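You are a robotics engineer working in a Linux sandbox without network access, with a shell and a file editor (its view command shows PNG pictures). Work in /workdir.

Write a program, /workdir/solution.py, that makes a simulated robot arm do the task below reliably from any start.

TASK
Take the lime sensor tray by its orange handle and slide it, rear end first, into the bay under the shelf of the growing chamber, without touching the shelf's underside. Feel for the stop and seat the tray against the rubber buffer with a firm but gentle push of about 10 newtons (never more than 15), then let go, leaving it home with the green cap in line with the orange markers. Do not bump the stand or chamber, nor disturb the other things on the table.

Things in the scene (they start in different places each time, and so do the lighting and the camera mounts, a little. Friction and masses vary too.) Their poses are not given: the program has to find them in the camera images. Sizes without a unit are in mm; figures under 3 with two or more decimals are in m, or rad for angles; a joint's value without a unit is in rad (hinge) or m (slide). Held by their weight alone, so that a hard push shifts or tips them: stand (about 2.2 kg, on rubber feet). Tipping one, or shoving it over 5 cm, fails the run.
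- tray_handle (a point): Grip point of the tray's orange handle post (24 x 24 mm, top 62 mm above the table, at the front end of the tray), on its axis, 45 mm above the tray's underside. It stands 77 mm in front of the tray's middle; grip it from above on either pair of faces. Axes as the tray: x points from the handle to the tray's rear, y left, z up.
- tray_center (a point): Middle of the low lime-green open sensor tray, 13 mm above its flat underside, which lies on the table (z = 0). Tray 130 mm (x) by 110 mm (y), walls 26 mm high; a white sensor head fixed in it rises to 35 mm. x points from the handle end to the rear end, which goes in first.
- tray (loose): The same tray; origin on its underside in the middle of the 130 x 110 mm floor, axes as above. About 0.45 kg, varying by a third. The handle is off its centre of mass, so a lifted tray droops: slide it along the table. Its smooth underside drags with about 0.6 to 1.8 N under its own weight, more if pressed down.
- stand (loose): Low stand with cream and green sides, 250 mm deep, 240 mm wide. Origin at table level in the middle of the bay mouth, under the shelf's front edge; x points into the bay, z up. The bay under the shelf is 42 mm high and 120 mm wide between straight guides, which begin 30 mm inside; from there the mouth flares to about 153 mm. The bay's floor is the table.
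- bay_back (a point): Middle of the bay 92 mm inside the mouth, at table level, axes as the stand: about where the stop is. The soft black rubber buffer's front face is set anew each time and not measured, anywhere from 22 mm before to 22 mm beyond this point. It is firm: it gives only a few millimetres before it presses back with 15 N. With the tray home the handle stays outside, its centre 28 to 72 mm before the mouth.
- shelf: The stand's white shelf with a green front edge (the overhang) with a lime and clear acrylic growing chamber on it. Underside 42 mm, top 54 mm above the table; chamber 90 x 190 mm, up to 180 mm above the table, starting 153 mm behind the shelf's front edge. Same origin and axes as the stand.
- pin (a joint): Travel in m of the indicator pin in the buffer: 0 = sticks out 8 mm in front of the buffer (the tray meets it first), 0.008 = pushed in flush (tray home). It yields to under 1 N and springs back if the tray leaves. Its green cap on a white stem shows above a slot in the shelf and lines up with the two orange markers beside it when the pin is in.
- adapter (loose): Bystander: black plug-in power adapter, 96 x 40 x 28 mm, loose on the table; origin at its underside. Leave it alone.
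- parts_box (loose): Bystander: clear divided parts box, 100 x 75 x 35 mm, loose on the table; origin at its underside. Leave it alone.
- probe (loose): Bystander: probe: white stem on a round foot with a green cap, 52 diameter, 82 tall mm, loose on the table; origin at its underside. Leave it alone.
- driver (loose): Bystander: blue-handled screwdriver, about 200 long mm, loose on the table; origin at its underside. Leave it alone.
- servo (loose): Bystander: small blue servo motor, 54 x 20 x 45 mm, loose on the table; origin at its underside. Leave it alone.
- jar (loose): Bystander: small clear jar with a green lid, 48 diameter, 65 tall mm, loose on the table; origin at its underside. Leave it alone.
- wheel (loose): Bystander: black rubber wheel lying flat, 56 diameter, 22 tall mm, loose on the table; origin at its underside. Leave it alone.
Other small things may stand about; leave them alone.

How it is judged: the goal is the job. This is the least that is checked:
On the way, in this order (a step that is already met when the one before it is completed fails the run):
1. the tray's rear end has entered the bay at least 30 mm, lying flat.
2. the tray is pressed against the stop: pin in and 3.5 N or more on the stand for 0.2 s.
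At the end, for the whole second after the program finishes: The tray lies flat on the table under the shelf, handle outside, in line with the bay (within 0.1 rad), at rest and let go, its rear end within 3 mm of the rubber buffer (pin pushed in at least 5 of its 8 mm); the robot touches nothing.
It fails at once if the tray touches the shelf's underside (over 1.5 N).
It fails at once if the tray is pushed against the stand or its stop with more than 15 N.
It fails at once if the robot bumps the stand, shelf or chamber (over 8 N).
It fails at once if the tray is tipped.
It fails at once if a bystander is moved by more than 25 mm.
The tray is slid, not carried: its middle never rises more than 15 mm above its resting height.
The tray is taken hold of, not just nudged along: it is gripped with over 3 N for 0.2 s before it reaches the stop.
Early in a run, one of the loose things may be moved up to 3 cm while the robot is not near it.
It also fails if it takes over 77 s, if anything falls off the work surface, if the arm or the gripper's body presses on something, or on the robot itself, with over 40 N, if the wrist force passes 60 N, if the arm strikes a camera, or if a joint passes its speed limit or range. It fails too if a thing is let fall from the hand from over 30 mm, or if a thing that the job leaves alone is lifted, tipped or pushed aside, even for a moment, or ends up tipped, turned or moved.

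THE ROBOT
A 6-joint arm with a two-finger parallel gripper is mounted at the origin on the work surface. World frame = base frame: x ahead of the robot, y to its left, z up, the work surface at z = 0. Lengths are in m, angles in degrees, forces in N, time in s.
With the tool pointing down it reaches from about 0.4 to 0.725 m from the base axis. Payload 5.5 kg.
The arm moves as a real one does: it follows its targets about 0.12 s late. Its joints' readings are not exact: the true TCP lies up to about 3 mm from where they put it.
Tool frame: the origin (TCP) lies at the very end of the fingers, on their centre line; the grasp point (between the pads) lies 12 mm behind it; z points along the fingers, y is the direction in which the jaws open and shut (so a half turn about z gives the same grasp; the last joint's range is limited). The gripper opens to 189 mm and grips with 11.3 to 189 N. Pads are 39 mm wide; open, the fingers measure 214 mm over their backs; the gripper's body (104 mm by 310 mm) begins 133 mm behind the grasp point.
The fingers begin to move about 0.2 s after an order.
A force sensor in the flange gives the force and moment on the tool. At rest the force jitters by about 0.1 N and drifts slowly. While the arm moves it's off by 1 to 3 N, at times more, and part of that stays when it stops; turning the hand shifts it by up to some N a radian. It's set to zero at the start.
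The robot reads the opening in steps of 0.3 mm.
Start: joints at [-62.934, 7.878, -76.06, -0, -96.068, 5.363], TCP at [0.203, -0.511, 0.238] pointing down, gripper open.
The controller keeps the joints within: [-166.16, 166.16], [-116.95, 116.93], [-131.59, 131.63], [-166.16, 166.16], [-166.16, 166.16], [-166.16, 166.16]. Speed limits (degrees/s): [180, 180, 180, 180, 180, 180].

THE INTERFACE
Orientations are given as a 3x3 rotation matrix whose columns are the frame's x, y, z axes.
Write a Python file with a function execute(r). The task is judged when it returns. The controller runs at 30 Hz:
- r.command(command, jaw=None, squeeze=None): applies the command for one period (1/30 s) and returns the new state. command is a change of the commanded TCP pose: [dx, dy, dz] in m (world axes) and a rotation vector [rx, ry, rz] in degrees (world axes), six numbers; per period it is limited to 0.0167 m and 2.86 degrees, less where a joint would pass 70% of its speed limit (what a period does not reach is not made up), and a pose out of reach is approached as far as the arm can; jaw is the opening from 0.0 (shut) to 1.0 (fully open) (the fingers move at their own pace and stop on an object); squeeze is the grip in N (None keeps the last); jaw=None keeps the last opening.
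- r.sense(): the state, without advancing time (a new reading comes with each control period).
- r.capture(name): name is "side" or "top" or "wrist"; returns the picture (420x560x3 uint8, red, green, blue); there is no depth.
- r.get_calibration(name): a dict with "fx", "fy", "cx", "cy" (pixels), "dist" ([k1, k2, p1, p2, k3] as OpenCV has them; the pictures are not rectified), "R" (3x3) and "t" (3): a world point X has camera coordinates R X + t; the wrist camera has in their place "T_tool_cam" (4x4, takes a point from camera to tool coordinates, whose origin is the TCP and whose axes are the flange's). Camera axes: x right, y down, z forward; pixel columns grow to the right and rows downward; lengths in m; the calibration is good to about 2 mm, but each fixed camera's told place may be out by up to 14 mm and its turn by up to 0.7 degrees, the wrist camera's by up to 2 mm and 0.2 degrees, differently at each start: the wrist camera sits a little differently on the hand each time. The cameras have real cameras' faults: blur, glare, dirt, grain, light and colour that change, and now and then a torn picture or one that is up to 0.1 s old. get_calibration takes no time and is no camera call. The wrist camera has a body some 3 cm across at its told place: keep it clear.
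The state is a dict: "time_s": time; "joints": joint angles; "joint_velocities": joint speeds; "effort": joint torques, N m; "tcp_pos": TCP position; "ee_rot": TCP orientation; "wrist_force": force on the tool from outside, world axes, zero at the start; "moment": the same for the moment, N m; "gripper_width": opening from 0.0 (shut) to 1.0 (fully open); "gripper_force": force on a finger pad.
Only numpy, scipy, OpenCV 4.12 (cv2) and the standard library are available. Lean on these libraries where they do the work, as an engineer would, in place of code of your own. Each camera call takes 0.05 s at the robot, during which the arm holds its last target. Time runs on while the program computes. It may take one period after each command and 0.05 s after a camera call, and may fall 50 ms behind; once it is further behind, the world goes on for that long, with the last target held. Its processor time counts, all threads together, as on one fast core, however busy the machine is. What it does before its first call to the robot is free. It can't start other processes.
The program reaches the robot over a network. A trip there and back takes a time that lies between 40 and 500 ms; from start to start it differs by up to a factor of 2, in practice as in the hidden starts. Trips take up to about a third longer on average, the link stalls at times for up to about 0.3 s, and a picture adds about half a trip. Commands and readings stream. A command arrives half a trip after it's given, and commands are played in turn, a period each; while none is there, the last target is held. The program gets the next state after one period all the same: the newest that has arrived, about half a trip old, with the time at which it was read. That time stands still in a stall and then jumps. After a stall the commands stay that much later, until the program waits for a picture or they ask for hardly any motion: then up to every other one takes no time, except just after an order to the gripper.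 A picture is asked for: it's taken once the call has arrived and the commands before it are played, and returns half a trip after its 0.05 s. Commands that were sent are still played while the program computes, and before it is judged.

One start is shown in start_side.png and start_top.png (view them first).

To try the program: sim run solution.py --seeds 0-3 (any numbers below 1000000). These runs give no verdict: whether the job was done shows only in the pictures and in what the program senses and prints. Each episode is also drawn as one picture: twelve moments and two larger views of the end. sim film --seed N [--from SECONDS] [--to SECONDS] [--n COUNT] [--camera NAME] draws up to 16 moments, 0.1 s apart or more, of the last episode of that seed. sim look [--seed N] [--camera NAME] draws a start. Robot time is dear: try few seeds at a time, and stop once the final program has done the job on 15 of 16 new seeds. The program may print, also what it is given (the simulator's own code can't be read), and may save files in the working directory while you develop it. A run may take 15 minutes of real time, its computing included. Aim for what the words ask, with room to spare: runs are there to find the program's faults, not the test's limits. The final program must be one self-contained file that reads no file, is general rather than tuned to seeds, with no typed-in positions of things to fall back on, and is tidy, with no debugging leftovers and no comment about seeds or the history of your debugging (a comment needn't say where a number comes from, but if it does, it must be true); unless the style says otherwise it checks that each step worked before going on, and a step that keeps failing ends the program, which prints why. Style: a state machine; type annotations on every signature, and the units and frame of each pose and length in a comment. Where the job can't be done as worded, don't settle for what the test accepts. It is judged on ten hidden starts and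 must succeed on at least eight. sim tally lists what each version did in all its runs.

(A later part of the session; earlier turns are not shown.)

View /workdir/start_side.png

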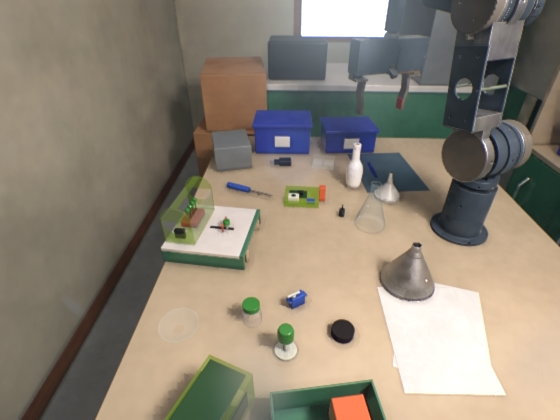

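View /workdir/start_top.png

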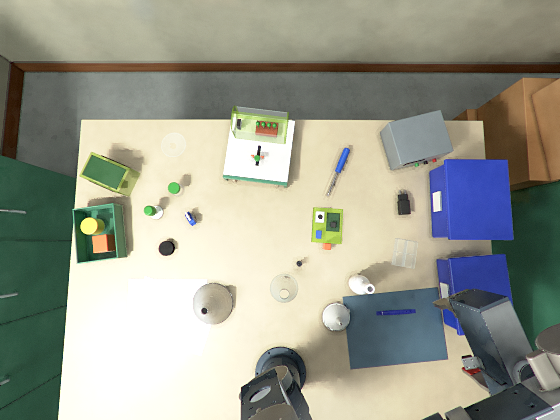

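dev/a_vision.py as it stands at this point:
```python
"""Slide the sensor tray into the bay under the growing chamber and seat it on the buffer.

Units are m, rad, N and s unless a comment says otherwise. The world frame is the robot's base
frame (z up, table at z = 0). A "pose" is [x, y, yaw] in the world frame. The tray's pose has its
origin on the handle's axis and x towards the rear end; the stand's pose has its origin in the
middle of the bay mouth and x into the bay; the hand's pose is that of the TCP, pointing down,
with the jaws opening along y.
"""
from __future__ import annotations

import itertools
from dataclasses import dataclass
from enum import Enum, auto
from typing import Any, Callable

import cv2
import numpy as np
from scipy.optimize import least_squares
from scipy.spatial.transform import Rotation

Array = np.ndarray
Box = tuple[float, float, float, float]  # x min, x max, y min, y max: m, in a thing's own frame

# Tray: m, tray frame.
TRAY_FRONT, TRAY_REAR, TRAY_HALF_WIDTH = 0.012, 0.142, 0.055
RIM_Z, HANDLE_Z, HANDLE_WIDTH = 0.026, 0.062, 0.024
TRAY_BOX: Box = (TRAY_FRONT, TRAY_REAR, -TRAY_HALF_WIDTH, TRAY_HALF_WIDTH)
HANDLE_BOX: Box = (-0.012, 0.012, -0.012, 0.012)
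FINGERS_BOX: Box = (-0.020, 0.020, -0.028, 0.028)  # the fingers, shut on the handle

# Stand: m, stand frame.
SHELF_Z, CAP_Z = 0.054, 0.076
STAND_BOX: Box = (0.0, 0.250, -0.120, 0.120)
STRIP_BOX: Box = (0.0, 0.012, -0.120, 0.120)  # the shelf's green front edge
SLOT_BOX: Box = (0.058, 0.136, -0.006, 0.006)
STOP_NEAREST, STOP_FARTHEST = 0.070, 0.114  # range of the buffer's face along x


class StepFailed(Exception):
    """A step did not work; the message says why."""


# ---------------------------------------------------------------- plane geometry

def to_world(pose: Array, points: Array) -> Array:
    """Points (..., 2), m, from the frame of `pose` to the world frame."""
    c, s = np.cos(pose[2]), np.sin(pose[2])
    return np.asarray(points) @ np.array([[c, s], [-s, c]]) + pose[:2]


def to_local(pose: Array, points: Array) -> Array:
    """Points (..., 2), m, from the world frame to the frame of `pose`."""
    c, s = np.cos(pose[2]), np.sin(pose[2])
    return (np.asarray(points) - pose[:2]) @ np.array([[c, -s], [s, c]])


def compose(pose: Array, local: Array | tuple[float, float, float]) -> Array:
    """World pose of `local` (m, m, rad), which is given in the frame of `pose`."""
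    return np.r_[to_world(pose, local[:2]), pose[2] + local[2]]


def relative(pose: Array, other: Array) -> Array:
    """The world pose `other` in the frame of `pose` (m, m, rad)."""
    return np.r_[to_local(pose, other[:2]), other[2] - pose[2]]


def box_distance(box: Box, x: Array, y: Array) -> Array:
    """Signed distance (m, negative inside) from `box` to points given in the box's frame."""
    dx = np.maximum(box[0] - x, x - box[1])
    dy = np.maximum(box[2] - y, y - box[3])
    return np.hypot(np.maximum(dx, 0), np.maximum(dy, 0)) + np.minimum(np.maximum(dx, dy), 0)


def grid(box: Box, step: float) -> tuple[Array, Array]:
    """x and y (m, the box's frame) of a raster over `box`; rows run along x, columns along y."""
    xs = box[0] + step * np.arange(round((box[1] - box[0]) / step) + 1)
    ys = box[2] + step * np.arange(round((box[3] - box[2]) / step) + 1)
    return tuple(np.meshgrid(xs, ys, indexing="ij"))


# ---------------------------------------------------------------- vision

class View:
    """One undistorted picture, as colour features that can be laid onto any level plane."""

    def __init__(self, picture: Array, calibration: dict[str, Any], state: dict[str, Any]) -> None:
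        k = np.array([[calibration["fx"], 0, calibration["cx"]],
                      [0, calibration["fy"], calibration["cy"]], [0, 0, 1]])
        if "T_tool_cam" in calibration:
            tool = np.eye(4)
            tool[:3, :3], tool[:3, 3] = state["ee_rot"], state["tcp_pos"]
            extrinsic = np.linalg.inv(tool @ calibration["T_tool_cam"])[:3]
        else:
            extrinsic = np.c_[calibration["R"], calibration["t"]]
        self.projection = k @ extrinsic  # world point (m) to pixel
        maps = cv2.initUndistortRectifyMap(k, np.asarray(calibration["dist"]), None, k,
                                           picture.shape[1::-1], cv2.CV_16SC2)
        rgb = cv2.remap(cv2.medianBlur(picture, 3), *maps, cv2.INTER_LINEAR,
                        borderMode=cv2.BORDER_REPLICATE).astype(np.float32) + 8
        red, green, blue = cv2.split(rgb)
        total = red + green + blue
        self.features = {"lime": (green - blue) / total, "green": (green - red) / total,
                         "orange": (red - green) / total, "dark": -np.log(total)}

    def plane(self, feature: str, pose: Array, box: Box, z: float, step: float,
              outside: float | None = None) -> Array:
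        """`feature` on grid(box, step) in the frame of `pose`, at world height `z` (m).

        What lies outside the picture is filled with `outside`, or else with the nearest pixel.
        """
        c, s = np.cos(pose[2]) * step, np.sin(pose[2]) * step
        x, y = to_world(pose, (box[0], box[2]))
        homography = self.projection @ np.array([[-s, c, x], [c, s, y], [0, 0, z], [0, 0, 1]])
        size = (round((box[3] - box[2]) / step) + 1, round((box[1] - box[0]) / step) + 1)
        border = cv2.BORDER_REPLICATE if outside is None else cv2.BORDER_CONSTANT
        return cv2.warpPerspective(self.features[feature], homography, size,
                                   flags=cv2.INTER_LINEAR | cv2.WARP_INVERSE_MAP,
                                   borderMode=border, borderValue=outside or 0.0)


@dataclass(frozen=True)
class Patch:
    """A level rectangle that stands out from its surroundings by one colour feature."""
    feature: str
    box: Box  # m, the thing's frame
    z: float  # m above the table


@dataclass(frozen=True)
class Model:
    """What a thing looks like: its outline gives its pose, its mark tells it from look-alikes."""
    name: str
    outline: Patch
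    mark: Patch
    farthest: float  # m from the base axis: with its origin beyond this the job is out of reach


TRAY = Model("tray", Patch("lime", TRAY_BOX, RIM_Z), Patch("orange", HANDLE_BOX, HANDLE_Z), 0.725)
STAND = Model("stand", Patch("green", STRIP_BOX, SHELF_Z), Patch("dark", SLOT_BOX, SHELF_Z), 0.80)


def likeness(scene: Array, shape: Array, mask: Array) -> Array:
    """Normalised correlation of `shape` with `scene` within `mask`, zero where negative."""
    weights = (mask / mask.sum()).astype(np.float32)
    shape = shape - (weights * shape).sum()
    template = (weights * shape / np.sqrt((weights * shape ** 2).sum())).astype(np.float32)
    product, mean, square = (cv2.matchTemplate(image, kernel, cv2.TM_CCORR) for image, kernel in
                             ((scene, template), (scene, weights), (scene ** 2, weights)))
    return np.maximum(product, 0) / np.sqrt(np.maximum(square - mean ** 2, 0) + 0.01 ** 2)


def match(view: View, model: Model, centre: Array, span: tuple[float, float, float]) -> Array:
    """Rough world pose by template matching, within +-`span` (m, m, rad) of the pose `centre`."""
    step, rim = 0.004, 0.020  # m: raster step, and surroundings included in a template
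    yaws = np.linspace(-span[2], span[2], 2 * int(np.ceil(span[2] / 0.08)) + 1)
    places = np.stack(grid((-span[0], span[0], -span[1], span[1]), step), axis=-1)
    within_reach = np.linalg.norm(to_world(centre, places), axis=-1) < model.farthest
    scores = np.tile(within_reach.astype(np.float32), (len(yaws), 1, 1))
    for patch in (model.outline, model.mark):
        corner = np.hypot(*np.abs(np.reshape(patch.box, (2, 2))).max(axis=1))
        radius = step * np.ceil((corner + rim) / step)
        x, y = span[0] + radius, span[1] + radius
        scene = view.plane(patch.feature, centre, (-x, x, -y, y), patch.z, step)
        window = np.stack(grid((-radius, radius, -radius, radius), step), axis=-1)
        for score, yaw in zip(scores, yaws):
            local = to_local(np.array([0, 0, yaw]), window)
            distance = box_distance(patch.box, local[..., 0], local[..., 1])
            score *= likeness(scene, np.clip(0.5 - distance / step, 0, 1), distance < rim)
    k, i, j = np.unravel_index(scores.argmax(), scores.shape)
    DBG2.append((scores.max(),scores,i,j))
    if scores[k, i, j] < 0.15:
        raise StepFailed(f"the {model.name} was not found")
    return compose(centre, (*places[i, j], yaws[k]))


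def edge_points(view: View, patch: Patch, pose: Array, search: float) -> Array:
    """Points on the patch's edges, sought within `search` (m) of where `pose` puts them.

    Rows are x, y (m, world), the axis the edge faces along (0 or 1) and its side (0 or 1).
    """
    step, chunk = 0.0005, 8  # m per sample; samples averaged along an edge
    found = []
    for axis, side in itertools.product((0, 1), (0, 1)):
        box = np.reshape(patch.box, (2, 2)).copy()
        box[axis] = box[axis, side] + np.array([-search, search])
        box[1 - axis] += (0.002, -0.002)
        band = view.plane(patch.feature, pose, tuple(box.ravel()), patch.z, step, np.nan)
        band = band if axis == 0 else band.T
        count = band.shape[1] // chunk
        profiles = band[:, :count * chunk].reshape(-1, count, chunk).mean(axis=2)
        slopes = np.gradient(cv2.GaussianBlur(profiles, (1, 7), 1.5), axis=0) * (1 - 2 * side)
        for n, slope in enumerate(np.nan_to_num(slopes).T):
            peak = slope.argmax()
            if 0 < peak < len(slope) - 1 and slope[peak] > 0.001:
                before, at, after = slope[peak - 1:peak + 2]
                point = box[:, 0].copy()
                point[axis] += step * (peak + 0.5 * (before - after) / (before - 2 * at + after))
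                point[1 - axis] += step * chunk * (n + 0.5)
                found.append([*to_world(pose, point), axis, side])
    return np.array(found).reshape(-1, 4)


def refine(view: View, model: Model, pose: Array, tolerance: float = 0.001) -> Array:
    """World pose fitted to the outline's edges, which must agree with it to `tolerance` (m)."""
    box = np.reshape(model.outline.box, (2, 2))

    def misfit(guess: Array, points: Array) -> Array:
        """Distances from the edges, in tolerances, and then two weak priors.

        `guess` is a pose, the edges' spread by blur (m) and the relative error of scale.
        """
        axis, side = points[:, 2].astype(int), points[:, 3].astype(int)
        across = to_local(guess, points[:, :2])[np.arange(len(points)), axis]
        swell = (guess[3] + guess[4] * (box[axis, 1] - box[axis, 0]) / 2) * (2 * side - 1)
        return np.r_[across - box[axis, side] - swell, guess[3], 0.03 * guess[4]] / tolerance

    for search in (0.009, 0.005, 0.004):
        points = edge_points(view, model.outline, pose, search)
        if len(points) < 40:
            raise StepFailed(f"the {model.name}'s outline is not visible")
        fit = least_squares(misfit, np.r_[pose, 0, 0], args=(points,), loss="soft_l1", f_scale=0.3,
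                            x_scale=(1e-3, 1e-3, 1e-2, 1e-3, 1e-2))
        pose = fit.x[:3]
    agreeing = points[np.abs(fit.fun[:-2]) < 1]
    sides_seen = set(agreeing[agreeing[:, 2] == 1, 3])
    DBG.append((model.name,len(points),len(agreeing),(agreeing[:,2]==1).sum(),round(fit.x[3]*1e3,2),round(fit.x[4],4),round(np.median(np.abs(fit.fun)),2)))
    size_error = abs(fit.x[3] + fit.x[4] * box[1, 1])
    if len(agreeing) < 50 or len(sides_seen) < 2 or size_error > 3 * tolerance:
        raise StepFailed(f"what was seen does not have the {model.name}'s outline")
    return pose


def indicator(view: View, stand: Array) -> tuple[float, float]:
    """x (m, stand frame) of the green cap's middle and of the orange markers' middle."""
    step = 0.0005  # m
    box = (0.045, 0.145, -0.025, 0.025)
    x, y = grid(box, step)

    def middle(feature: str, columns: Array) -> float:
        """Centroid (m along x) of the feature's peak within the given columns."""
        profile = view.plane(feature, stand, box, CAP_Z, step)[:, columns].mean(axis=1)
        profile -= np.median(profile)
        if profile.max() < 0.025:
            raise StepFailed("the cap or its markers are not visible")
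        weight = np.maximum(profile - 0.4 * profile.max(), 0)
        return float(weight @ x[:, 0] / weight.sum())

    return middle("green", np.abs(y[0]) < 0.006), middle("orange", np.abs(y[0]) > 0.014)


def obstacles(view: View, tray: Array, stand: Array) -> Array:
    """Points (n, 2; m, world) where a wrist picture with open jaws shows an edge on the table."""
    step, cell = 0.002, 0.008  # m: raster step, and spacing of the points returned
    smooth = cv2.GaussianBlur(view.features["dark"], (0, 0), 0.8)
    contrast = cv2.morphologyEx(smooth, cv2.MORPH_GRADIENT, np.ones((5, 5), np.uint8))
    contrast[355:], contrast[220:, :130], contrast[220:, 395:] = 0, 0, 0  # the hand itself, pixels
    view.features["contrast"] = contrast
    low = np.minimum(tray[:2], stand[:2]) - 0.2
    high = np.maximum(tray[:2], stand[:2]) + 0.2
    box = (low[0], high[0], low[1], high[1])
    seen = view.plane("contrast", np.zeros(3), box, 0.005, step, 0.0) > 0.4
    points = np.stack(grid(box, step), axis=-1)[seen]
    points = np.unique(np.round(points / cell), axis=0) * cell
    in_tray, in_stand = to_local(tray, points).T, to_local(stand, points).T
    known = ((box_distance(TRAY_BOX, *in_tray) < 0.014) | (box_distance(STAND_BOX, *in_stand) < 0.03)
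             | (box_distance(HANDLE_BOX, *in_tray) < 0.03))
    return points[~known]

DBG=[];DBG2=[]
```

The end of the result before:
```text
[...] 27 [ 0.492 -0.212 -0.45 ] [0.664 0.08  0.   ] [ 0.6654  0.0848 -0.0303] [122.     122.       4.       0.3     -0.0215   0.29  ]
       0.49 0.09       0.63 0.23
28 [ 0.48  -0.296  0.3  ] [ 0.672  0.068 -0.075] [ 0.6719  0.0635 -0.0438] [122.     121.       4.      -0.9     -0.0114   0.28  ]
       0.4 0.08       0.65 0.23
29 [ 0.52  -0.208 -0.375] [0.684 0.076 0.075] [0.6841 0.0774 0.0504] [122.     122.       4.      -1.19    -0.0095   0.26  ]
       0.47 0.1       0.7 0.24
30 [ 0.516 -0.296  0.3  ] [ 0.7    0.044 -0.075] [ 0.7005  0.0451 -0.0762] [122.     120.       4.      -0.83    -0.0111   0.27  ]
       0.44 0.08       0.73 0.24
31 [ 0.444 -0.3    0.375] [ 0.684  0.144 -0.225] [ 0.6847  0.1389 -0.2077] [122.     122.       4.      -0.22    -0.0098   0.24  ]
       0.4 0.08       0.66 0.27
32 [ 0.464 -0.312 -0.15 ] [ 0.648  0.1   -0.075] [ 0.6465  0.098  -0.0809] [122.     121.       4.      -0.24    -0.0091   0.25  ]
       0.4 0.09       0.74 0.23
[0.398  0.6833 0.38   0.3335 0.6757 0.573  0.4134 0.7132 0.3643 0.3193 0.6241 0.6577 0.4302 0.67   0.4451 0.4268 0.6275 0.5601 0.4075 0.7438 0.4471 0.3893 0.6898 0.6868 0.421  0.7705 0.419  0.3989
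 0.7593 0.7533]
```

```bash
cd /workdir; sed -i 's/^STRIP_BOX: Box = (0.0, 0.012, -0.120, 0.120)/STRIP_BOX: Box = (0.0, 0.012, -0.121, 0.121)/' dev/a_vision.py
cat > dev/b_ctrl.py <<'E'

# ---------------------------------------------------------------- planning

def bezier(controls: Array, count: int = 40) -> Array:
    """`count` poses along the cubic Bezier curve of four control poses (m, m, rad; world)."""
    t = np.linspace(0, 1, count)[:, None]
    return np.hstack([(1 - t) ** 3, 3 * t * (1 - t) ** 2, 3 * t ** 2 * (1 - t), t ** 3]) @ controls


def clearances(path: Array, points: Array) -> Array:
    """Least distance (m) of each world point from the tray and fingers as they follow `path`."""
    offset = points[None] - path[:, None, :2]
    c, s = np.cos(path[:, 2:]), np.sin(path[:, 2:])
    x, y = c * offset[..., 0] + s * offset[..., 1], c * offset[..., 1] - s * offset[..., 0]
    return np.minimum(box_distance(TRAY_BOX, x, y), box_distance(FINGERS_BOX, x, y)).min(axis=0)


def plan_slide(start: Array, goal: Array, stand: Array, clutter: Array) -> Array:
    """Tray poses (world) from `start` to `goal`, keeping best clear of the stand and `clutter`."""
    wanted = 0.030  # m: clearance beyond which a thing no longer matters
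    raster = np.stack(grid(STAND_BOX, 0.005), axis=-1)
    walls = to_world(stand, np.vstack([raster[0], raster[:, 0], raster[:, -1]]))
    travel = goal - start
    back = np.array([-np.cos(goal[2]), -np.sin(goal[2]), 0])
    turn = np.array([0, 0, 1])
    paths = [bezier(np.array([start, start + ahead * travel + first * back + twist * turn,
                              goal - travel / 3 + second * back, goal]))
             for ahead, first, second, twist in itertools.product(
                 (0, 1 / 3), (-0.04, 0, 0.03, 0.06, 0.10), (-0.04, -0.02, 0, 0.03, 0.06),
                 (0, travel[2], 0.4))]
    points = np.vstack([walls, clutter])
    points = points[clearances(np.linspace(start, goal, 10), points) < 0.1]

    def cost(path: Array) -> float:
        """Crowding of the things nearby, plus a little for the way and the turning."""
        crowding = np.maximum(1 - clearances(path, points) / wanted, 0) ** 3
        way = np.linalg.norm(np.diff(path, axis=0) * (1, 1, 0.1), axis=1).sum()
        return float(crowding.sum() + 3 * way)

    best = min(paths, key=cost)
    print('plan',len(points),clearances(best,walls).min(),clearances(best,clutter).min(),best[[0,10,20,30,39]].round(3).tolist())#DBG
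    LOG['plan']=(best,walls,clutter)#DBG
    if clearances(best, walls).min() < 0.008:
        raise StepFailed("there is no way for the tray past the stand")
    return best


# ---------------------------------------------------------------- the arm

RATE = 30  # control periods per s
JAW_SPAN = 0.189  # m, fully open


class Arm:
    """The robot, moved by absolute targets with the hand pointing down."""

    def __init__(self, robot: Any) -> None:
        self.robot = robot
        self.state = robot.sense()
        self.position = np.array(self.state["tcp_pos"])  # commanded TCP: m, world
        self.rotation = np.array(self.state["ee_rot"])  # commanded orientation, world

    @property
    def target(self) -> Array:
        """Commanded hand pose and TCP height: [x, y, yaw, z] (m, rad; world)."""
        yaw = np.arctan2(self.rotation[1, 0], self.rotation[0, 0])
        return np.array([*self.position[:2], yaw, self.position[2]])

    @property
    def pose(self) -> Array:
        """Measured hand pose (m, m, rad; world)."""
        rotation = self.state["ee_rot"]
        return np.r_[self.state["tcp_pos"][:2], np.arctan2(rotation[1, 0], rotation[0, 0])]

    def step(self, target: Array, jaw: float | None = None, squeeze: float | None = None) -> None:
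        """One period towards `target` ([x, y, yaw, z], world); `jaw` is an opening in m."""
        x, y, yaw, z = target
        position = np.array([x, y, z])
        rotation = Rotation.from_euler("xz", [np.pi, yaw]).as_matrix()
        turn = Rotation.from_matrix(rotation @ self.rotation.T).as_rotvec(degrees=True)
        self.state = self.robot.command(np.r_[position - self.position, turn], squeeze=squeeze,
                                        jaw=None if jaw is None else jaw / JAW_SPAN)
        self.position, self.rotation = position, rotation

    def follow(self, path: Array, speed: float, each_step: Callable[[Array], Array] | None = None
               ) -> None:
        """Run smoothly along rows of [x, y, yaw, z] (world) at a mean `speed` (m/s).

        `each_step` may check and alter each target before it is sent.
        """
        lengths = np.linalg.norm(np.diff(path, axis=0) * (1, 1, 0.3, 1), axis=1)
        way = np.r_[0, np.cumsum(lengths + 1e-9)]
        count = int(RATE * (0.4 + way[-1] / speed))
        for t in np.arange(1, count + 1) / count:
            along = way[-1] * t ** 3 * (10 - 15 * t + 6 * t ** 2)
            target = np.array([np.interp(along, way, column) for column in path.T])
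            self.step(each_step(target) if each_step else target)

    def move(self, pose: Array, z: float, speed: float = 0.25) -> None:
        """Straight to the hand pose `pose` (world) at TCP height `z` (m), `speed` in m/s."""
        self.follow(np.array([self.target, [*pose, z]]), speed)

    def hold(self, seconds: float) -> Array:
        """Keep the target for a while; returns the mean force meanwhile (N, world)."""
        forces = []
        for _ in range(round(seconds * RATE)):
            self.step(self.target)
            forces.append(self.state["wrist_force"])
        return np.mean(forces, axis=0)

    def catch_up(self, lag: float = 0.3) -> None:
        """Wait until all commands are played and the readings are `lag` (s) newer than that."""
        self.hold(lag)
        self.robot.capture("wrist")  # returns only once the link has drained
        self.state = self.robot.sense()

    def set_jaw(self, opening: float, squeeze: float | None = None) -> float:
        """Order an opening (m) and wait for the fingers to stop; returns the opening reached."""
        self.step(self.target, opening, squeeze)
        self.catch_up()
        for _ in range(20):
            before = self.state["gripper_width"], self.state["time_s"]
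            self.hold(0.15)
            if (self.state["time_s"] > before[1]
                    and abs(self.state["gripper_width"] - before[0]) * JAW_SPAN < 0.0005):
                break
        return self.state["gripper_width"] * JAW_SPAN

    def look(self, camera: str) -> View:
        """A picture from `camera`; the wrist camera's is taken with the arm at rest."""
        for _ in range(4):
            if camera == "wrist":
                self.hold(0.5)
            picture = self.robot.capture(camera)
            self.state = self.robot.sense()
            if camera != "wrist" or np.abs(self.state["joint_velocities"]).max() < 0.6:  # degrees/s
                break
        return View(picture, self.robot.get_calibration(camera), self.state)


# ---------------------------------------------------------------- the job

# TCP heights: m above the table.
OVERVIEW_Z, STAND_VIEW_Z, HOVER_Z = 0.30, 0.17, 0.13
GRIP_Z = 0.041  # high on the post, so that the gripper's body passes over tall things
LOOK_REACH = 0.70  # m from the base axis, for the TCP

# Depths of the tray's rear end: m along the stand's x.
STAGING_DEPTH = -0.022
ENTRY_DEPTH = 0.014  # still in the wide flare, with the shelf's edge in the wrist camera's view
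FEEL_DEPTH = STOP_NEAREST - 0.008

GRIP_OPENING = 0.060  # m
SQUEEZE = 50.0  # N
SEAT_FORCE = 10.0  # N
STIFFEST = 6000.0  # N/m, upper bound for the buffer, pads and arm in series
NEARBY = (0.06, 0.06, 0.3)  # m, m, rad: how far from its last known pose a thing is sought


class Step(Enum):
    """The states of the job."""
    LOCATE = auto()
    MEASURE_STAND = auto()
    SURVEY = auto()
    GRASP = auto()
    SLIDE = auto()
    ENTER = auto()
    SEAT = auto()
    RELEASE = auto()
    VERIFY = auto()
    DONE = auto()


class Job:
    """State machine: each method does one step, checks it and returns the next step."""

    def __init__(self, robot: Any) -> None:
        self.arm = Arm(robot)

    def find(self, camera: str, model: Model, near: Array) -> tuple[Array, View]:
        view = self.arm.look(camera)
        return refine(view, model, match(view, model, near, NEARBY)), view

    def hand_at(self, depth: float) -> Array:
        """Hand pose (world) that puts the held tray on the bay's axis at `depth` (m)."""
        return compose(compose(self.stand, (depth - TRAY_REAR, 0, 0)), self.grip)

    def depth(self) -> float:
        """Measured depth (m, stand frame) of the held tray's rear end."""
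        return relative(self.hand_at(0), self.arm.pose)[0]

    def above_mouth(self) -> Array:
        pose = compose(self.stand, (-0.012, 0, 0))
        pose[:2] *= min(1, LOOK_REACH / np.hypot(*pose[:2]))
        return pose

    def overview(self) -> Array:
        return np.r_[0.7 * self.tray[:2] + 0.3 * self.stand[:2], 0]

    def locate(self) -> Step:
        view = self.arm.look("top")
        ahead = np.array([0.56, 0, 0])
        self.tray = match(view, TRAY, ahead, (0.24, 0.6, 0.9))
        self.stand = self.stand_from_top = refine(view, STAND, match(view, STAND, ahead, (0.24, 0.6, 0.6)), 0.003)
        return Step.MEASURE_STAND

    def measure_stand(self) -> Step:
        arm = self.arm
        start, end = arm.target, np.r_[self.above_mouth(), STAND_VIEW_Z]
        via = np.r_[self.overview(), OVERVIEW_Z+.02]
        arm.follow(bezier(np.array([start, via, via, end])), 0.3)
        self.stand, view = self.find("wrist", STAND, self.stand)
        print('stand',self.stand,indicator(view,self.stand),DBG[-1])
        return Step.SURVEY

    def survey(self) -> Step:
        self.arm.move(self.overview(), OVERVIEW_Z)
        view = self.arm.look("wrist")
        self.tray = match(view, TRAY, self.tray, NEARBY)
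        self.overview_view = view
        return Step.GRASP

    def grasp(self) -> Step:
        arm = self.arm
        arm.move(compose(self.tray, (-0.015, 0, 0)), HOVER_Z)
        self.tray, view = self.find("wrist", TRAY, self.tray)
        print('tray',self.tray,DBG[-1])
        self.clutter = np.vstack([obstacles(v, self.tray, self.stand) for v in (view, self.overview_view)])
        self.clutter = np.unique(self.clutter, axis=0)
        arm.set_jaw(GRIP_OPENING)
        arm.move(self.tray, HANDLE_Z + 0.02, 0.15)
        arm.move(self.tray, GRIP_Z, 0.08)
        arm.catch_up()
        self.tare = arm.hold(0.2)
        width = arm.set_jaw(0, SQUEEZE)
        print('width',width,arm.state['gripper_force'],arm.hold(.2)-self.tare)
        if abs(width - HANDLE_WIDTH) > 0.004:
            raise StepFailed("the fingers did not close on the handle")
        self.tray = refine(arm.look("wrist"), TRAY, arm.pose)
        self.grip = relative(self.tray, arm.pose)
        print('grip',self.grip,DBG[-1])
        return Step.SLIDE

    def slide(self) -> Step:
        arm = self.arm
        view = arm.look("top")
        now = refine(view, STAND, match(view, STAND, self.stand_from_top, NEARBY), 0.003)
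        print('top moved',relative(self.stand_from_top,now))
        goal = compose(self.stand, (STAGING_DEPTH - TRAY_REAR, 0, 0))
        path = plan_slide(self.tray, goal, self.stand, self.clutter)
        arm.follow(np.array([[*compose(pose, self.grip), GRIP_Z] for pose in path]), 0.09)
        arm.catch_up()
        print('staged',arm.hold(.2)-self.tare)
        return Step.ENTER

    def enter(self) -> Step:
        arm = self.arm
        arm.move(self.hand_at(ENTRY_DEPTH), GRIP_Z, 0.04)
        view = arm.look("wrist")
        old=self.stand
        self.stand = refine(view, STAND, self.stand);print('entry stand',relative(old,self.stand),DBG[-1])
        self.grip = relative(refine(view, TRAY, compose(arm.pose, relative(self.grip, np.zeros(3)))), arm.pose)
        print('grip',self.grip,DBG[-1])
        arm.move(self.hand_at(ENTRY_DEPTH), GRIP_Z, 0.04)
        arm.move(self.hand_at(FEEL_DEPTH), GRIP_Z, 0.03)
        arm.catch_up()
        return Step.SEAT

    def seat(self) -> Step:
        arm = self.arm
        tare = arm.hold(0.3)
        print('pre',tare-self.tare)
        axis = np.array([np.cos(self.stand[2]), np.sin(self.stand[2]), 0])
        depth = FEEL_DEPTH
        offset = depth - self.depth()
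        LOG['seat']=[]
        def go(d):
            arm.step(np.r_[self.hand_at(d), GRIP_Z])
            f=arm.state['wrist_force']-self.tare
            LOG['seat'].append((arm.state['time_s'],d,self.depth(),-(arm.state['wrist_force']-tare)@axis,*to_local(np.r_[0,0,self.stand[2]],f[:2]),f[2],arm.state['tcp_pos'][2]))
            return LOG['seat'][-1][3]
        push=0
        while push < 4 and depth < STOP_FARTHEST + 0.008:
            allowed = self.depth() + offset + (SEAT_FORCE - push) / STIFFEST
            depth += np.clip(allowed - depth, 0, 0.005 / RATE)
            push = go(depth)
        for _ in range(6):
            push=np.mean([go(depth) for _ in range(24)][-6:])
            if push>9: break
            d0=depth;depth+=(SEAT_FORCE-push)/STIFFEST
            for d in np.linspace(d0,depth,6): go(d)
        for d in np.arange(depth,depth-.003,-.00005): 
            if go(d)<1.5: break
        for _ in range(20): go(d)
        return Step.RELEASE

    def release(self) -> Step:
        arm = self.arm
        print(arm.set_jaw(GRIP_OPENING),'free',arm.hold(.2)-self.tare)
        arm.move(arm.target[:3], HOVER_Z, 0.12)
        return Step.VERIFY

    def verify(self) -> Step:
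        self.arm.step(self.arm.target, JAW_SPAN)
        self.arm.move(self.above_mouth(), STAND_VIEW_Z)
        old=self.stand
        self.stand, view = self.find("wrist", STAND, self.stand)
        print('end',relative(old,self.stand),indicator(view,self.stand),DBG[-1])
        return Step.DONE


def execute(r: Any) -> None:
    job = Job(r)
    step = Step.LOCATE
    while step is not Step.DONE:
        print(step.name,job.arm.state['time_s'])
        step = getattr(job, step.name.lower())()
E
cat > dev/z_wrap.py <<'E'

import pickle,os
LOG={}
np.set_printoptions(precision=4,suppress=True,linewidth=200,legacy='1.25')
_ex=execute
class _W:
    def __init__(s,r): s.r=r;s.log=[];s.shots=[]
    def command(s,c,jaw=None,squeeze=None):
        st=s.r.command(c,jaw=jaw,squeeze=squeeze);s.log.append((c,st));return st
    def sense(s): return s.r.sense()
    def get_calibration(s,n): return s.r.get_calibration(n)
    def capture(s,n):
        im=s.r.capture(n);s.shots.append((n,im,s.r.sense()));return im
def execute(r):
    w=_W(r);cal={n:r.get_calibration(n) for n in ['top','side','wrist']}
    name=int(abs(cal["top"]["t"][0])*1e6)%100000;print('id',name)
    try: _ex(w)
    finally: pickle.dump((cal,w.shots,w.log,LOG),open(f'data/r_{name}.pkl','wb'))
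E
cat dev/a_vision.py dev/b_ctrl.py dev/z_wrap.py > dev/try.py; sim run dev/try.py --seeds 9-10
```

```text
seed 9: stopped at 14.22 s: the force at the wrist passed 60 N (14.22 s, 0.72 s of it while the program computed)
  peaks (forces smoothed over 0.04 s; joint_speed as a share of its limit): {'wrist_N': 61.49, 'joint_speed': 0.28}
  printed:
    id 17060
    LOCATE 0.0
    MEASURE_STAND 0.1
    stand [0.6507 0.1102 0.1084] (0.09600409459320837, 0.10461712601349545) ('stand', 122, 122, 4, -0.19, 0.0055, 0.04)
    SURVEY 4.3917
    GRASP 6.65
    tray [ 0.435  -0.1469 -0.1827] ('tray', 114, 114, 62, 0.1, -0.0029, 0.06)
    width 0.02388360203648706 49.99784767627716 [-0.3715 -0.2875 -0.505 ]
    grip [-0.0004  0.0026 -0.0171] ('tray', 114, 112, 62, 0.15, -0.0003, 0.05)
    SLIDE 13.5417
    top moved [ 0.0001 -0.0024 -0.0018]
    plan 129 0.021999999999999936 0.01907017959974617 [[0.435, -0.15, -0.165], [0.454, -0.121, -0.134], [0.459, -0.055, -0.058], [0.466, 0.026, 0.034], [0.488, 0.092, 0.108]]
seed 10: stopped at 17.79 s: the force at the wrist passed 60 N (17.79 s, 0.68 s of it while the program computed)
  peaks (forces smoothed over 0.04 s; joint_speed as a share of its limit): {'wrist_N': 60.01, 'joint_speed': 0.24}
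  printed:
    id 27499
    LOCATE 0.0
    MEASURE_STAND 0.1
    stand [ 0.6792  0.105  -0.1444] (0.07679843967614604, 0.08471607546360035) ('stand', 122, 122, 4, 0.11, -0.0015, 0.09)
    SURVEY 4.3583
    GRASP 6.85
    tray [ 0.4856 -0.3077  0.3386] ('tray', 114, 114, 62, 0.16, -0.008, 0.07)
    width 0.02388360203648706 49.99978244304657 [-0.2029 -0.771   1.4937]
    grip [-0.0006  0.0002 -0.002 ] ('tray', 114, 114, 62, 0.14, -0.0056, 0.05)
    SLIDE 13.75
    top moved [-0.0149  0.0076 -0.0037]
    plan 185 0.02199999999999988 0.026061243342955107 [[0.486, -0.308, 0.341], [0.468, -0.255, 0.285], [0.465, -0.132, 0.151], [0.481, 0.014, -0.013], [0.517, 0.129, -0.144]]
seed 9 drawn, picture: /workdir/pics/film_8_9.png
seed 10 drawn, picture: /workdir/pics/film_8_10.png
2 run
```

```bash
cd /workdir; ls data; cat > dev/l.py <<'E'
import pickle,sys,numpy as np
np.set_printoptions(precision=4,suppress=True,linewidth=200)
cal,shots,log,LOG=pickle.load(open(f'data/r_{sys.argv[1]}.pkl','rb'))
P=np.cumsum([c[:3] for c,s in log],0)+[.2034,-.5108,.238]
t0,t1,n=float(sys.argv[2]),float(sys.argv[3]),int(sys.argv[4])
for (c,s),p in list(zip(log,P))[::n]:
    if t0<=s['time_s']<=t1: print(f"{s['time_s']:.2f}",p,s['tcp_pos'],s['wrist_force'].round(1),s['moment'].round(2),round(s['gripper_force'],1),round(s['gripper_width']*189,1))
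E
python3 dev/l.py 17060 11.5 15 2;python3 dev/l.py 27499 13.5 18 3
```

View /workdir/pics/film_8_10.png

```text
p0.pkl
r_17060.pkl
r_27499.pkl
s_12268.pkl
s_17060.pkl
s_61881.pkl
s_72501.pkl
s_780.pkl
11.53 [ 0.435  -0.1469  0.041 ] [ 0.4349 -0.1474  0.0415] [-0.6  2.4 -0.5] [-0.02 -0.   -0.03] 0.0 60.0
11.61 [ 0.435  -0.1469  0.041 ] [ 0.435  -0.1474  0.0415] [-1.   2.4 -0.3] [-0.02  0.   -0.01] 0.0 60.0
11.68 [ 0.435  -0.1469  0.041 ] [ 0.435  -0.1474  0.0415] [-0.9  2.6 -0.5] [-0.03 -0.01 -0.01] 0.0 60.0
11.88 [ 0.435  -0.1469  0.041 ] [ 0.435  -0.1474  0.0415] [-0.8  2.4 -0.6] [-0.01 -0.01 -0.02] 0.0 60.0
11.94 [ 0.435  -0.1469  0.041 ] [ 0.435  -0.1474  0.0415] [-0.7  2.3 -0.6] [-0.03  0.   -0.02] 0.0 60.0
12.01 [ 0.435  -0.1469  0.041 ] [ 0.435  -0.1474  0.0415] [-0.8  2.1 -0.5] [-0.02  0.01 -0.02] 0.0 60.0
12.07 [ 0.435  -0.1469  0.041 ] [ 0.435  -0.1474  0.0415] [-1.   2.4 -0.4] [-0.02 -0.01 -0.01] 0.0 60.0
12.12 [ 0.435  -0.1469  0.041 ] [ 0.435  -0.1474  0.0415] [-0.8  2.6 -0.6] [-0.02 -0.   -0.01] 0.0 60.0
12.12 [ 0.435  -0.1469  0.041 ] [ 0.435  -0.1474  0.0415] [-0.8  2.6 -0.6] [-0.02 -0.   -0.01] 0.0 60.0
12.28 [ 0.435  -0.1469  0.041 ] [ 0.435  -0.1474  0.0415] [-0.7  2.3 -0.7] [-0.03 -0.01 -0.04] 0.0 59.7
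12.34 [ 0.435  -0.1469  0.041 ] [ 0.435  -0.1474  0.0415] [-0.9  2.7 -0.4] [-0.04 -0.01 -0.02] 0.0 47.8
12.64 [ 0.435  -0.1469  0.041 ] [ 0.435  -0.1474  0.0415] [-1.3  1.9 -1.3] [-0.06  0.07 -0.  ] 50.0 23.9
12.71 [ 0.435  -0.1469  0.041 ] [ 0.435  -0.1474  0.0415] [-1.1  2.  -1.2] [-0.05  0.06 -0.01] 50.0 23.9
12.78 [ 0.435  -0.1469  0.041 ] [ 0.435  -0.1474  0.0415] [-1.3  1.8 -0.9] [-0.04  0.07 -0.  ] 50.0 23.9
12.84 [ 0.435  -0.1469  0.041 ] [ 0.435  -0.1474  0.0415] [-1.4  2.1 -1.2] [-0.04  0.09 -0.01] 50.0 23.9
12.91 [ 0.435  -0.1469  0.041 ] [ 0.435  -0.1474  0.0415] [-1.3  1.9 -1.1] [-0.04  0.08  0.01] 50.0 23.9
12.97 [ 0.435  -0.1469  0.041 ] [ 0.435  -0.1472  0.0415] [-1.6  1.1  1.9] [-0.47  0.2  -0.09] 50.0 23.9
13.04 [ 0.435  -0.1469  0.041 ] [ 0.435  -0.1472  0.0415] [-1.8  0.5  2.4] [-0.52  0.18 -0.11] 50.0 23.9
13.11 [ 0.435  -0.1469  0.041 ] [ 0.435  -0.1472  0.0415] [-1.6  0.7  2.6] [-0.52  0.18 -0.1 ] 50.0 23.9
13.18 [ 0.435  -0.1469  0.041 ] [ 0.435  -0.1472  0.0415] [-1.5  0.5  2.5] [-0.51  0.19 -0.11] 50.0 23.9
13.24 [ 0.435  -0.1469  0.041 ] [ 0.435  -0.1472  0.0415] [-1.8  0.4  2.7] [-0.52  0.19 -0.09] 50.0 23.9
13.31 [ 0.435  -0.1469  0.041 ] [ 0.435  -0.1472  0.0415] [-1.5  0.4  2.5] [-0.53  0.18 -0.12] 50.0 23.9
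13.38 [ 0.435  -0.1469  0.041 ] [ 0.435  -0.1472  0.0415] [-1.5  0.3  2.3] [-0.52  0.18 -0.1 ] 50.0 23.9
13.83 [ 0.4351 -0.1472  0.041 ] [ 0.435  -0.1472  0.0415] [-1.3  0.6  2.6] [-0.53  0.19 -0.11] 50.0 23.9
13.90 [ 0.4351 -0.1472  0.041 ] [ 0.435  -0.1472  0.0415] [-1.6  0.2  2.3] [-0.52  0.18 -0.12] 50.0 23.9
13.97 [ 0.4353 -0.1471  0.041 ] [ 0.435  -0.1473  0.0415] [-0.4  3.   2.7] [ 0.21 -0.12 -0.01] 50.0 23.9
14.03 [ 0.4358 -0.147   0.041 ] [ 0.435  -0.1472  0.0414] [-1.3  2.2 12.4] [-0.05  0.15 -0.01] 50.0 23.9
14.10 [ 0.4367 -0.1468  0.041 ] [ 0.435  -0.1472  0.0414] [-3.6  3.7 25.3] [0.38 0.69 0.  ] 50.0 23.9
14.17 [ 0.4379 -0.1466  0.041 ] [ 0.4349 -0.1473  0.0413] [-7.9  5.9 46. ] [ 1.15  1.84 -0.01] 50.0 23.9
13.58 [ 0.4857 -0.3077  0.041 ] [ 0.4857 -0.308   0.0415] [ 0.8 -3.6  1.3] [-0.25  0.23  0.05] 50.0 23.9
14.10 [ 0.4857 -0.3079  0.041 ] [ 0.4857 -0.308   0.0415] [ 0.9 -3.6  1.3] [-0.23  0.22  0.04] 50.0 23.9
14.20 [ 0.4856 -0.3079  0.041 ] [ 0.4857 -0.308   0.0415] [ 0.7 -3.6  1.7] [-0.23  0.24  0.04] 50.0 23.9
14.30 [ 0.4853 -0.3078  0.041 ] [ 0.4857 -0.308   0.0415] [ 0.9 -3.4  1.5] [-0.25  0.22  0.03] 50.0 23.9
14.40 [ 0.4846 -0.3075  0.041 ] [ 0.4857 -0.308   0.0415] [ 0.7 -3.5  1.5] [-0.25  0.22  0.05] 50.0 23.9
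14.49 [ 0.4835 -0.3071  0.041 ] [ 0.4856 -0.308   0.0414] [ 0.9 -4.5 20.4] [-0.47  0.05  0.04] 50.0 23.9
14.60 [ 0.4823 -0.3059  0.041 ] [ 0.4856 -0.308   0.0414] [ 1.1 -7.6 31.5] [-1.23 -0.08  0.04] 50.0 23.9
14.70 [ 0.4807 -0.3042  0.041 ] [ 0.4853 -0.3078  0.0413] [ 6.1 -6.8 27.2] [-0.94 -1.71 -0.12] 50.0 23.9
14.80 [ 0.4791 -0.3016  0.041 ] [ 0.484  -0.3069  0.0413] [ 6.8 -5.9 26. ] [-0.61 -1.97 -0.09] 50.0 23.9
14.90 [ 0.4775 -0.2983  0.041 ] [ 0.4823 -0.305   0.0413] [ 6.6 -7.4 26.8] [-0.95 -1.64 -0.08] 50.0 23.9
15.00 [ 0.4759 -0.2941  0.041 ] [ 0.4806 -0.3024  0.0413] [ 5.3 -8.3 27. ] [-1.22 -1.33 -0.11] 50.0 23.9
15.10 [ 0.4743 -0.2891  0.041 ] [ 0.4788 -0.2988  0.0414] [ 5.6 -8.4 27.7] [-1.37 -1.03 -0.09] 50.0 23.9
15.20 [ 0.4728 -0.2832  0.041 ] [ 0.4772 -0.2946  0.0413] [ 3.5 -8.8 28.7] [-1.5  -0.83 -0.08] 50.0 23.9
15.30 [ 0.4713 -0.2765  0.041 ] [ 0.4755 -0.2896  0.0413] [ 2.4 -9.1 27.5] [-1.54 -0.68 -0.08] 50.0 23.9
15.40 [ 0.4699 -0.2689  0.041 ] [ 0.474  -0.2835  0.0413] [ 2.7 -9.2 28. ] [-1.55 -0.55 -0.06] 50.0 23.9
15.50 [ 0.4687 -0.2606  0.041 ] [ 0.4725 -0.2766  0.0413] [ 2.4 -8.4 28.7] [-1.64 -0.45 -0.08] 50.0 23.9
15.60 [ 0.4675 -0.2514  0.041 ] [ 0.4711 -0.2688  0.0413] [ 2.  -9.3 28. ] [-1.63 -0.37 -0.09] 50.0 23.9
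15.69 [ 0.4664 -0.2414  0.041 ] [ 0.4699 -0.261   0.0413] [  0.  -10.4  29.2] [-1.64 -0.33 -0.09] 50.0 23.9
15.80 [ 0.4655 -0.2307  0.041 ] [ 0.4686 -0.2508  0.0413] [ 2.1 -9.5 27.5] [-1.67 -0.26 -0.08] 50.0 23.9
15.90 [ 0.4648 -0.2193  0.041 ] [ 0.4676 -0.2407  0.0413] [ 0.8 -9.8 27.5] [-1.69 -0.23 -0.08] 50.0 23.9
16.00 [ 0.4642 -0.2073  0.041 ] [ 0.4667 -0.2298  0.0413] [ 1.3 -9.8 28.9] [-1.74 -0.17 -0.1 ] 50.0 23.9
16.10 [ 0.4637 -0.1947  0.041 ] [ 0.4659 -0.2183  0.0413] [  1.9 -10.6  28.2] [-1.75 -0.12 -0.09] 50.0 23.9
16.20 [ 0.4634 -0.1816  0.041 ] [ 0.4653 -0.2061  0.0413] [ 1.6 -9.8 27.7] [-1.76 -0.11 -0.07] 50.0 23.9
16.30 [ 0.4634 -0.168   0.041 ] [ 0.4649 -0.1933  0.0412] [ 0.5 -8.8 27.3] [-1.77 -0.1  -0.1 ] 50.0 23.9
16.38 [ 0.4635 -0.154   0.041 ] [ 0.4647 -0.1834  0.0412] [ 0.4 -9.  28.1] [-1.78 -0.06 -0.07] 50.0 23.9
16.50 [ 0.4638 -0.1397  0.041 ] [ 0.4645 -0.1666  0.0412] [ 1.3 -8.  26.8] [-1.63 -0.07 -0.08] 50.0 23.9
16.60 [ 0.4643 -0.1252  0.041 ] [ 0.4646 -0.1541  0.0412] [ 0.3 -9.2 28.4] [-1.89 -0.01 -0.06] 50.0 23.9
16.70 [ 0.465  -0.1104  0.041 ] [ 0.4649 -0.1401  0.0412] [-0.4 -8.  29. ] [-1.87 -0.   -0.1 ] 50.0 23.9
16.80 [ 0.466  -0.0956  0.041 ] [ 0.4654 -0.1256  0.0412] [ 1.  -7.1 28.8] [-1.88  0.04 -0.08] 50.0 23.9
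16.90 [ 0.4671 -0.0807  0.041 ] [ 0.4662 -0.1108  0.0412] [-0.5 -9.4 28.3] [-1.87  0.06 -0.08] 50.0 23.9
17.00 [ 0.4685 -0.0659  0.041 ] [ 0.4671 -0.0959  0.0412] [ 0.  -8.8 27.1] [-1.89  0.07 -0.1 ] 50.0 23.9
17.10 [ 0.4701 -0.0513  0.041 ] [ 0.4683 -0.0811  0.0412] [-0.1 -9.  29.4] [-1.91  0.08 -0.09] 50.0 23.9
17.20 [ 0.4718 -0.0368  0.041 ] [ 0.4697 -0.0662  0.0412] [-0.6 -8.  29.8] [-1.94  0.12 -0.09] 50.0 23.9
17.30 [ 0.4738 -0.0227  0.041 ] [ 0.4713 -0.0515  0.0412] [-1.3 -8.  29.1] [-1.94  0.09 -0.09] 50.0 23.9
17.40 [ 0.4759 -0.0089  0.041 ] [ 0.4726 -0.0371  0.0412] [  0.3 -10.1  30.8] [-1.94  0.   -0.08] 50.0 23.9
17.50 [0.4782 0.0045 0.041 ] [ 0.4735 -0.023   0.0411] [ -0.  -10.   41.7] [-2.57 -0.12 -0.2 ] 50.0 23.9
17.60 [0.4807 0.0174 0.041 ] [ 0.4748 -0.0095  0.0411] [ -2.2 -14.2  56.8] [-3.26  0.07 -0.27] 50.0 23.9
17.69 [0.4832 0.0297 0.041 ] [0.4767 0.0026 0.0411] [ -4.1 -12.9  58. ] [-3.25  0.19 -0.29] 50.0 23.9
```

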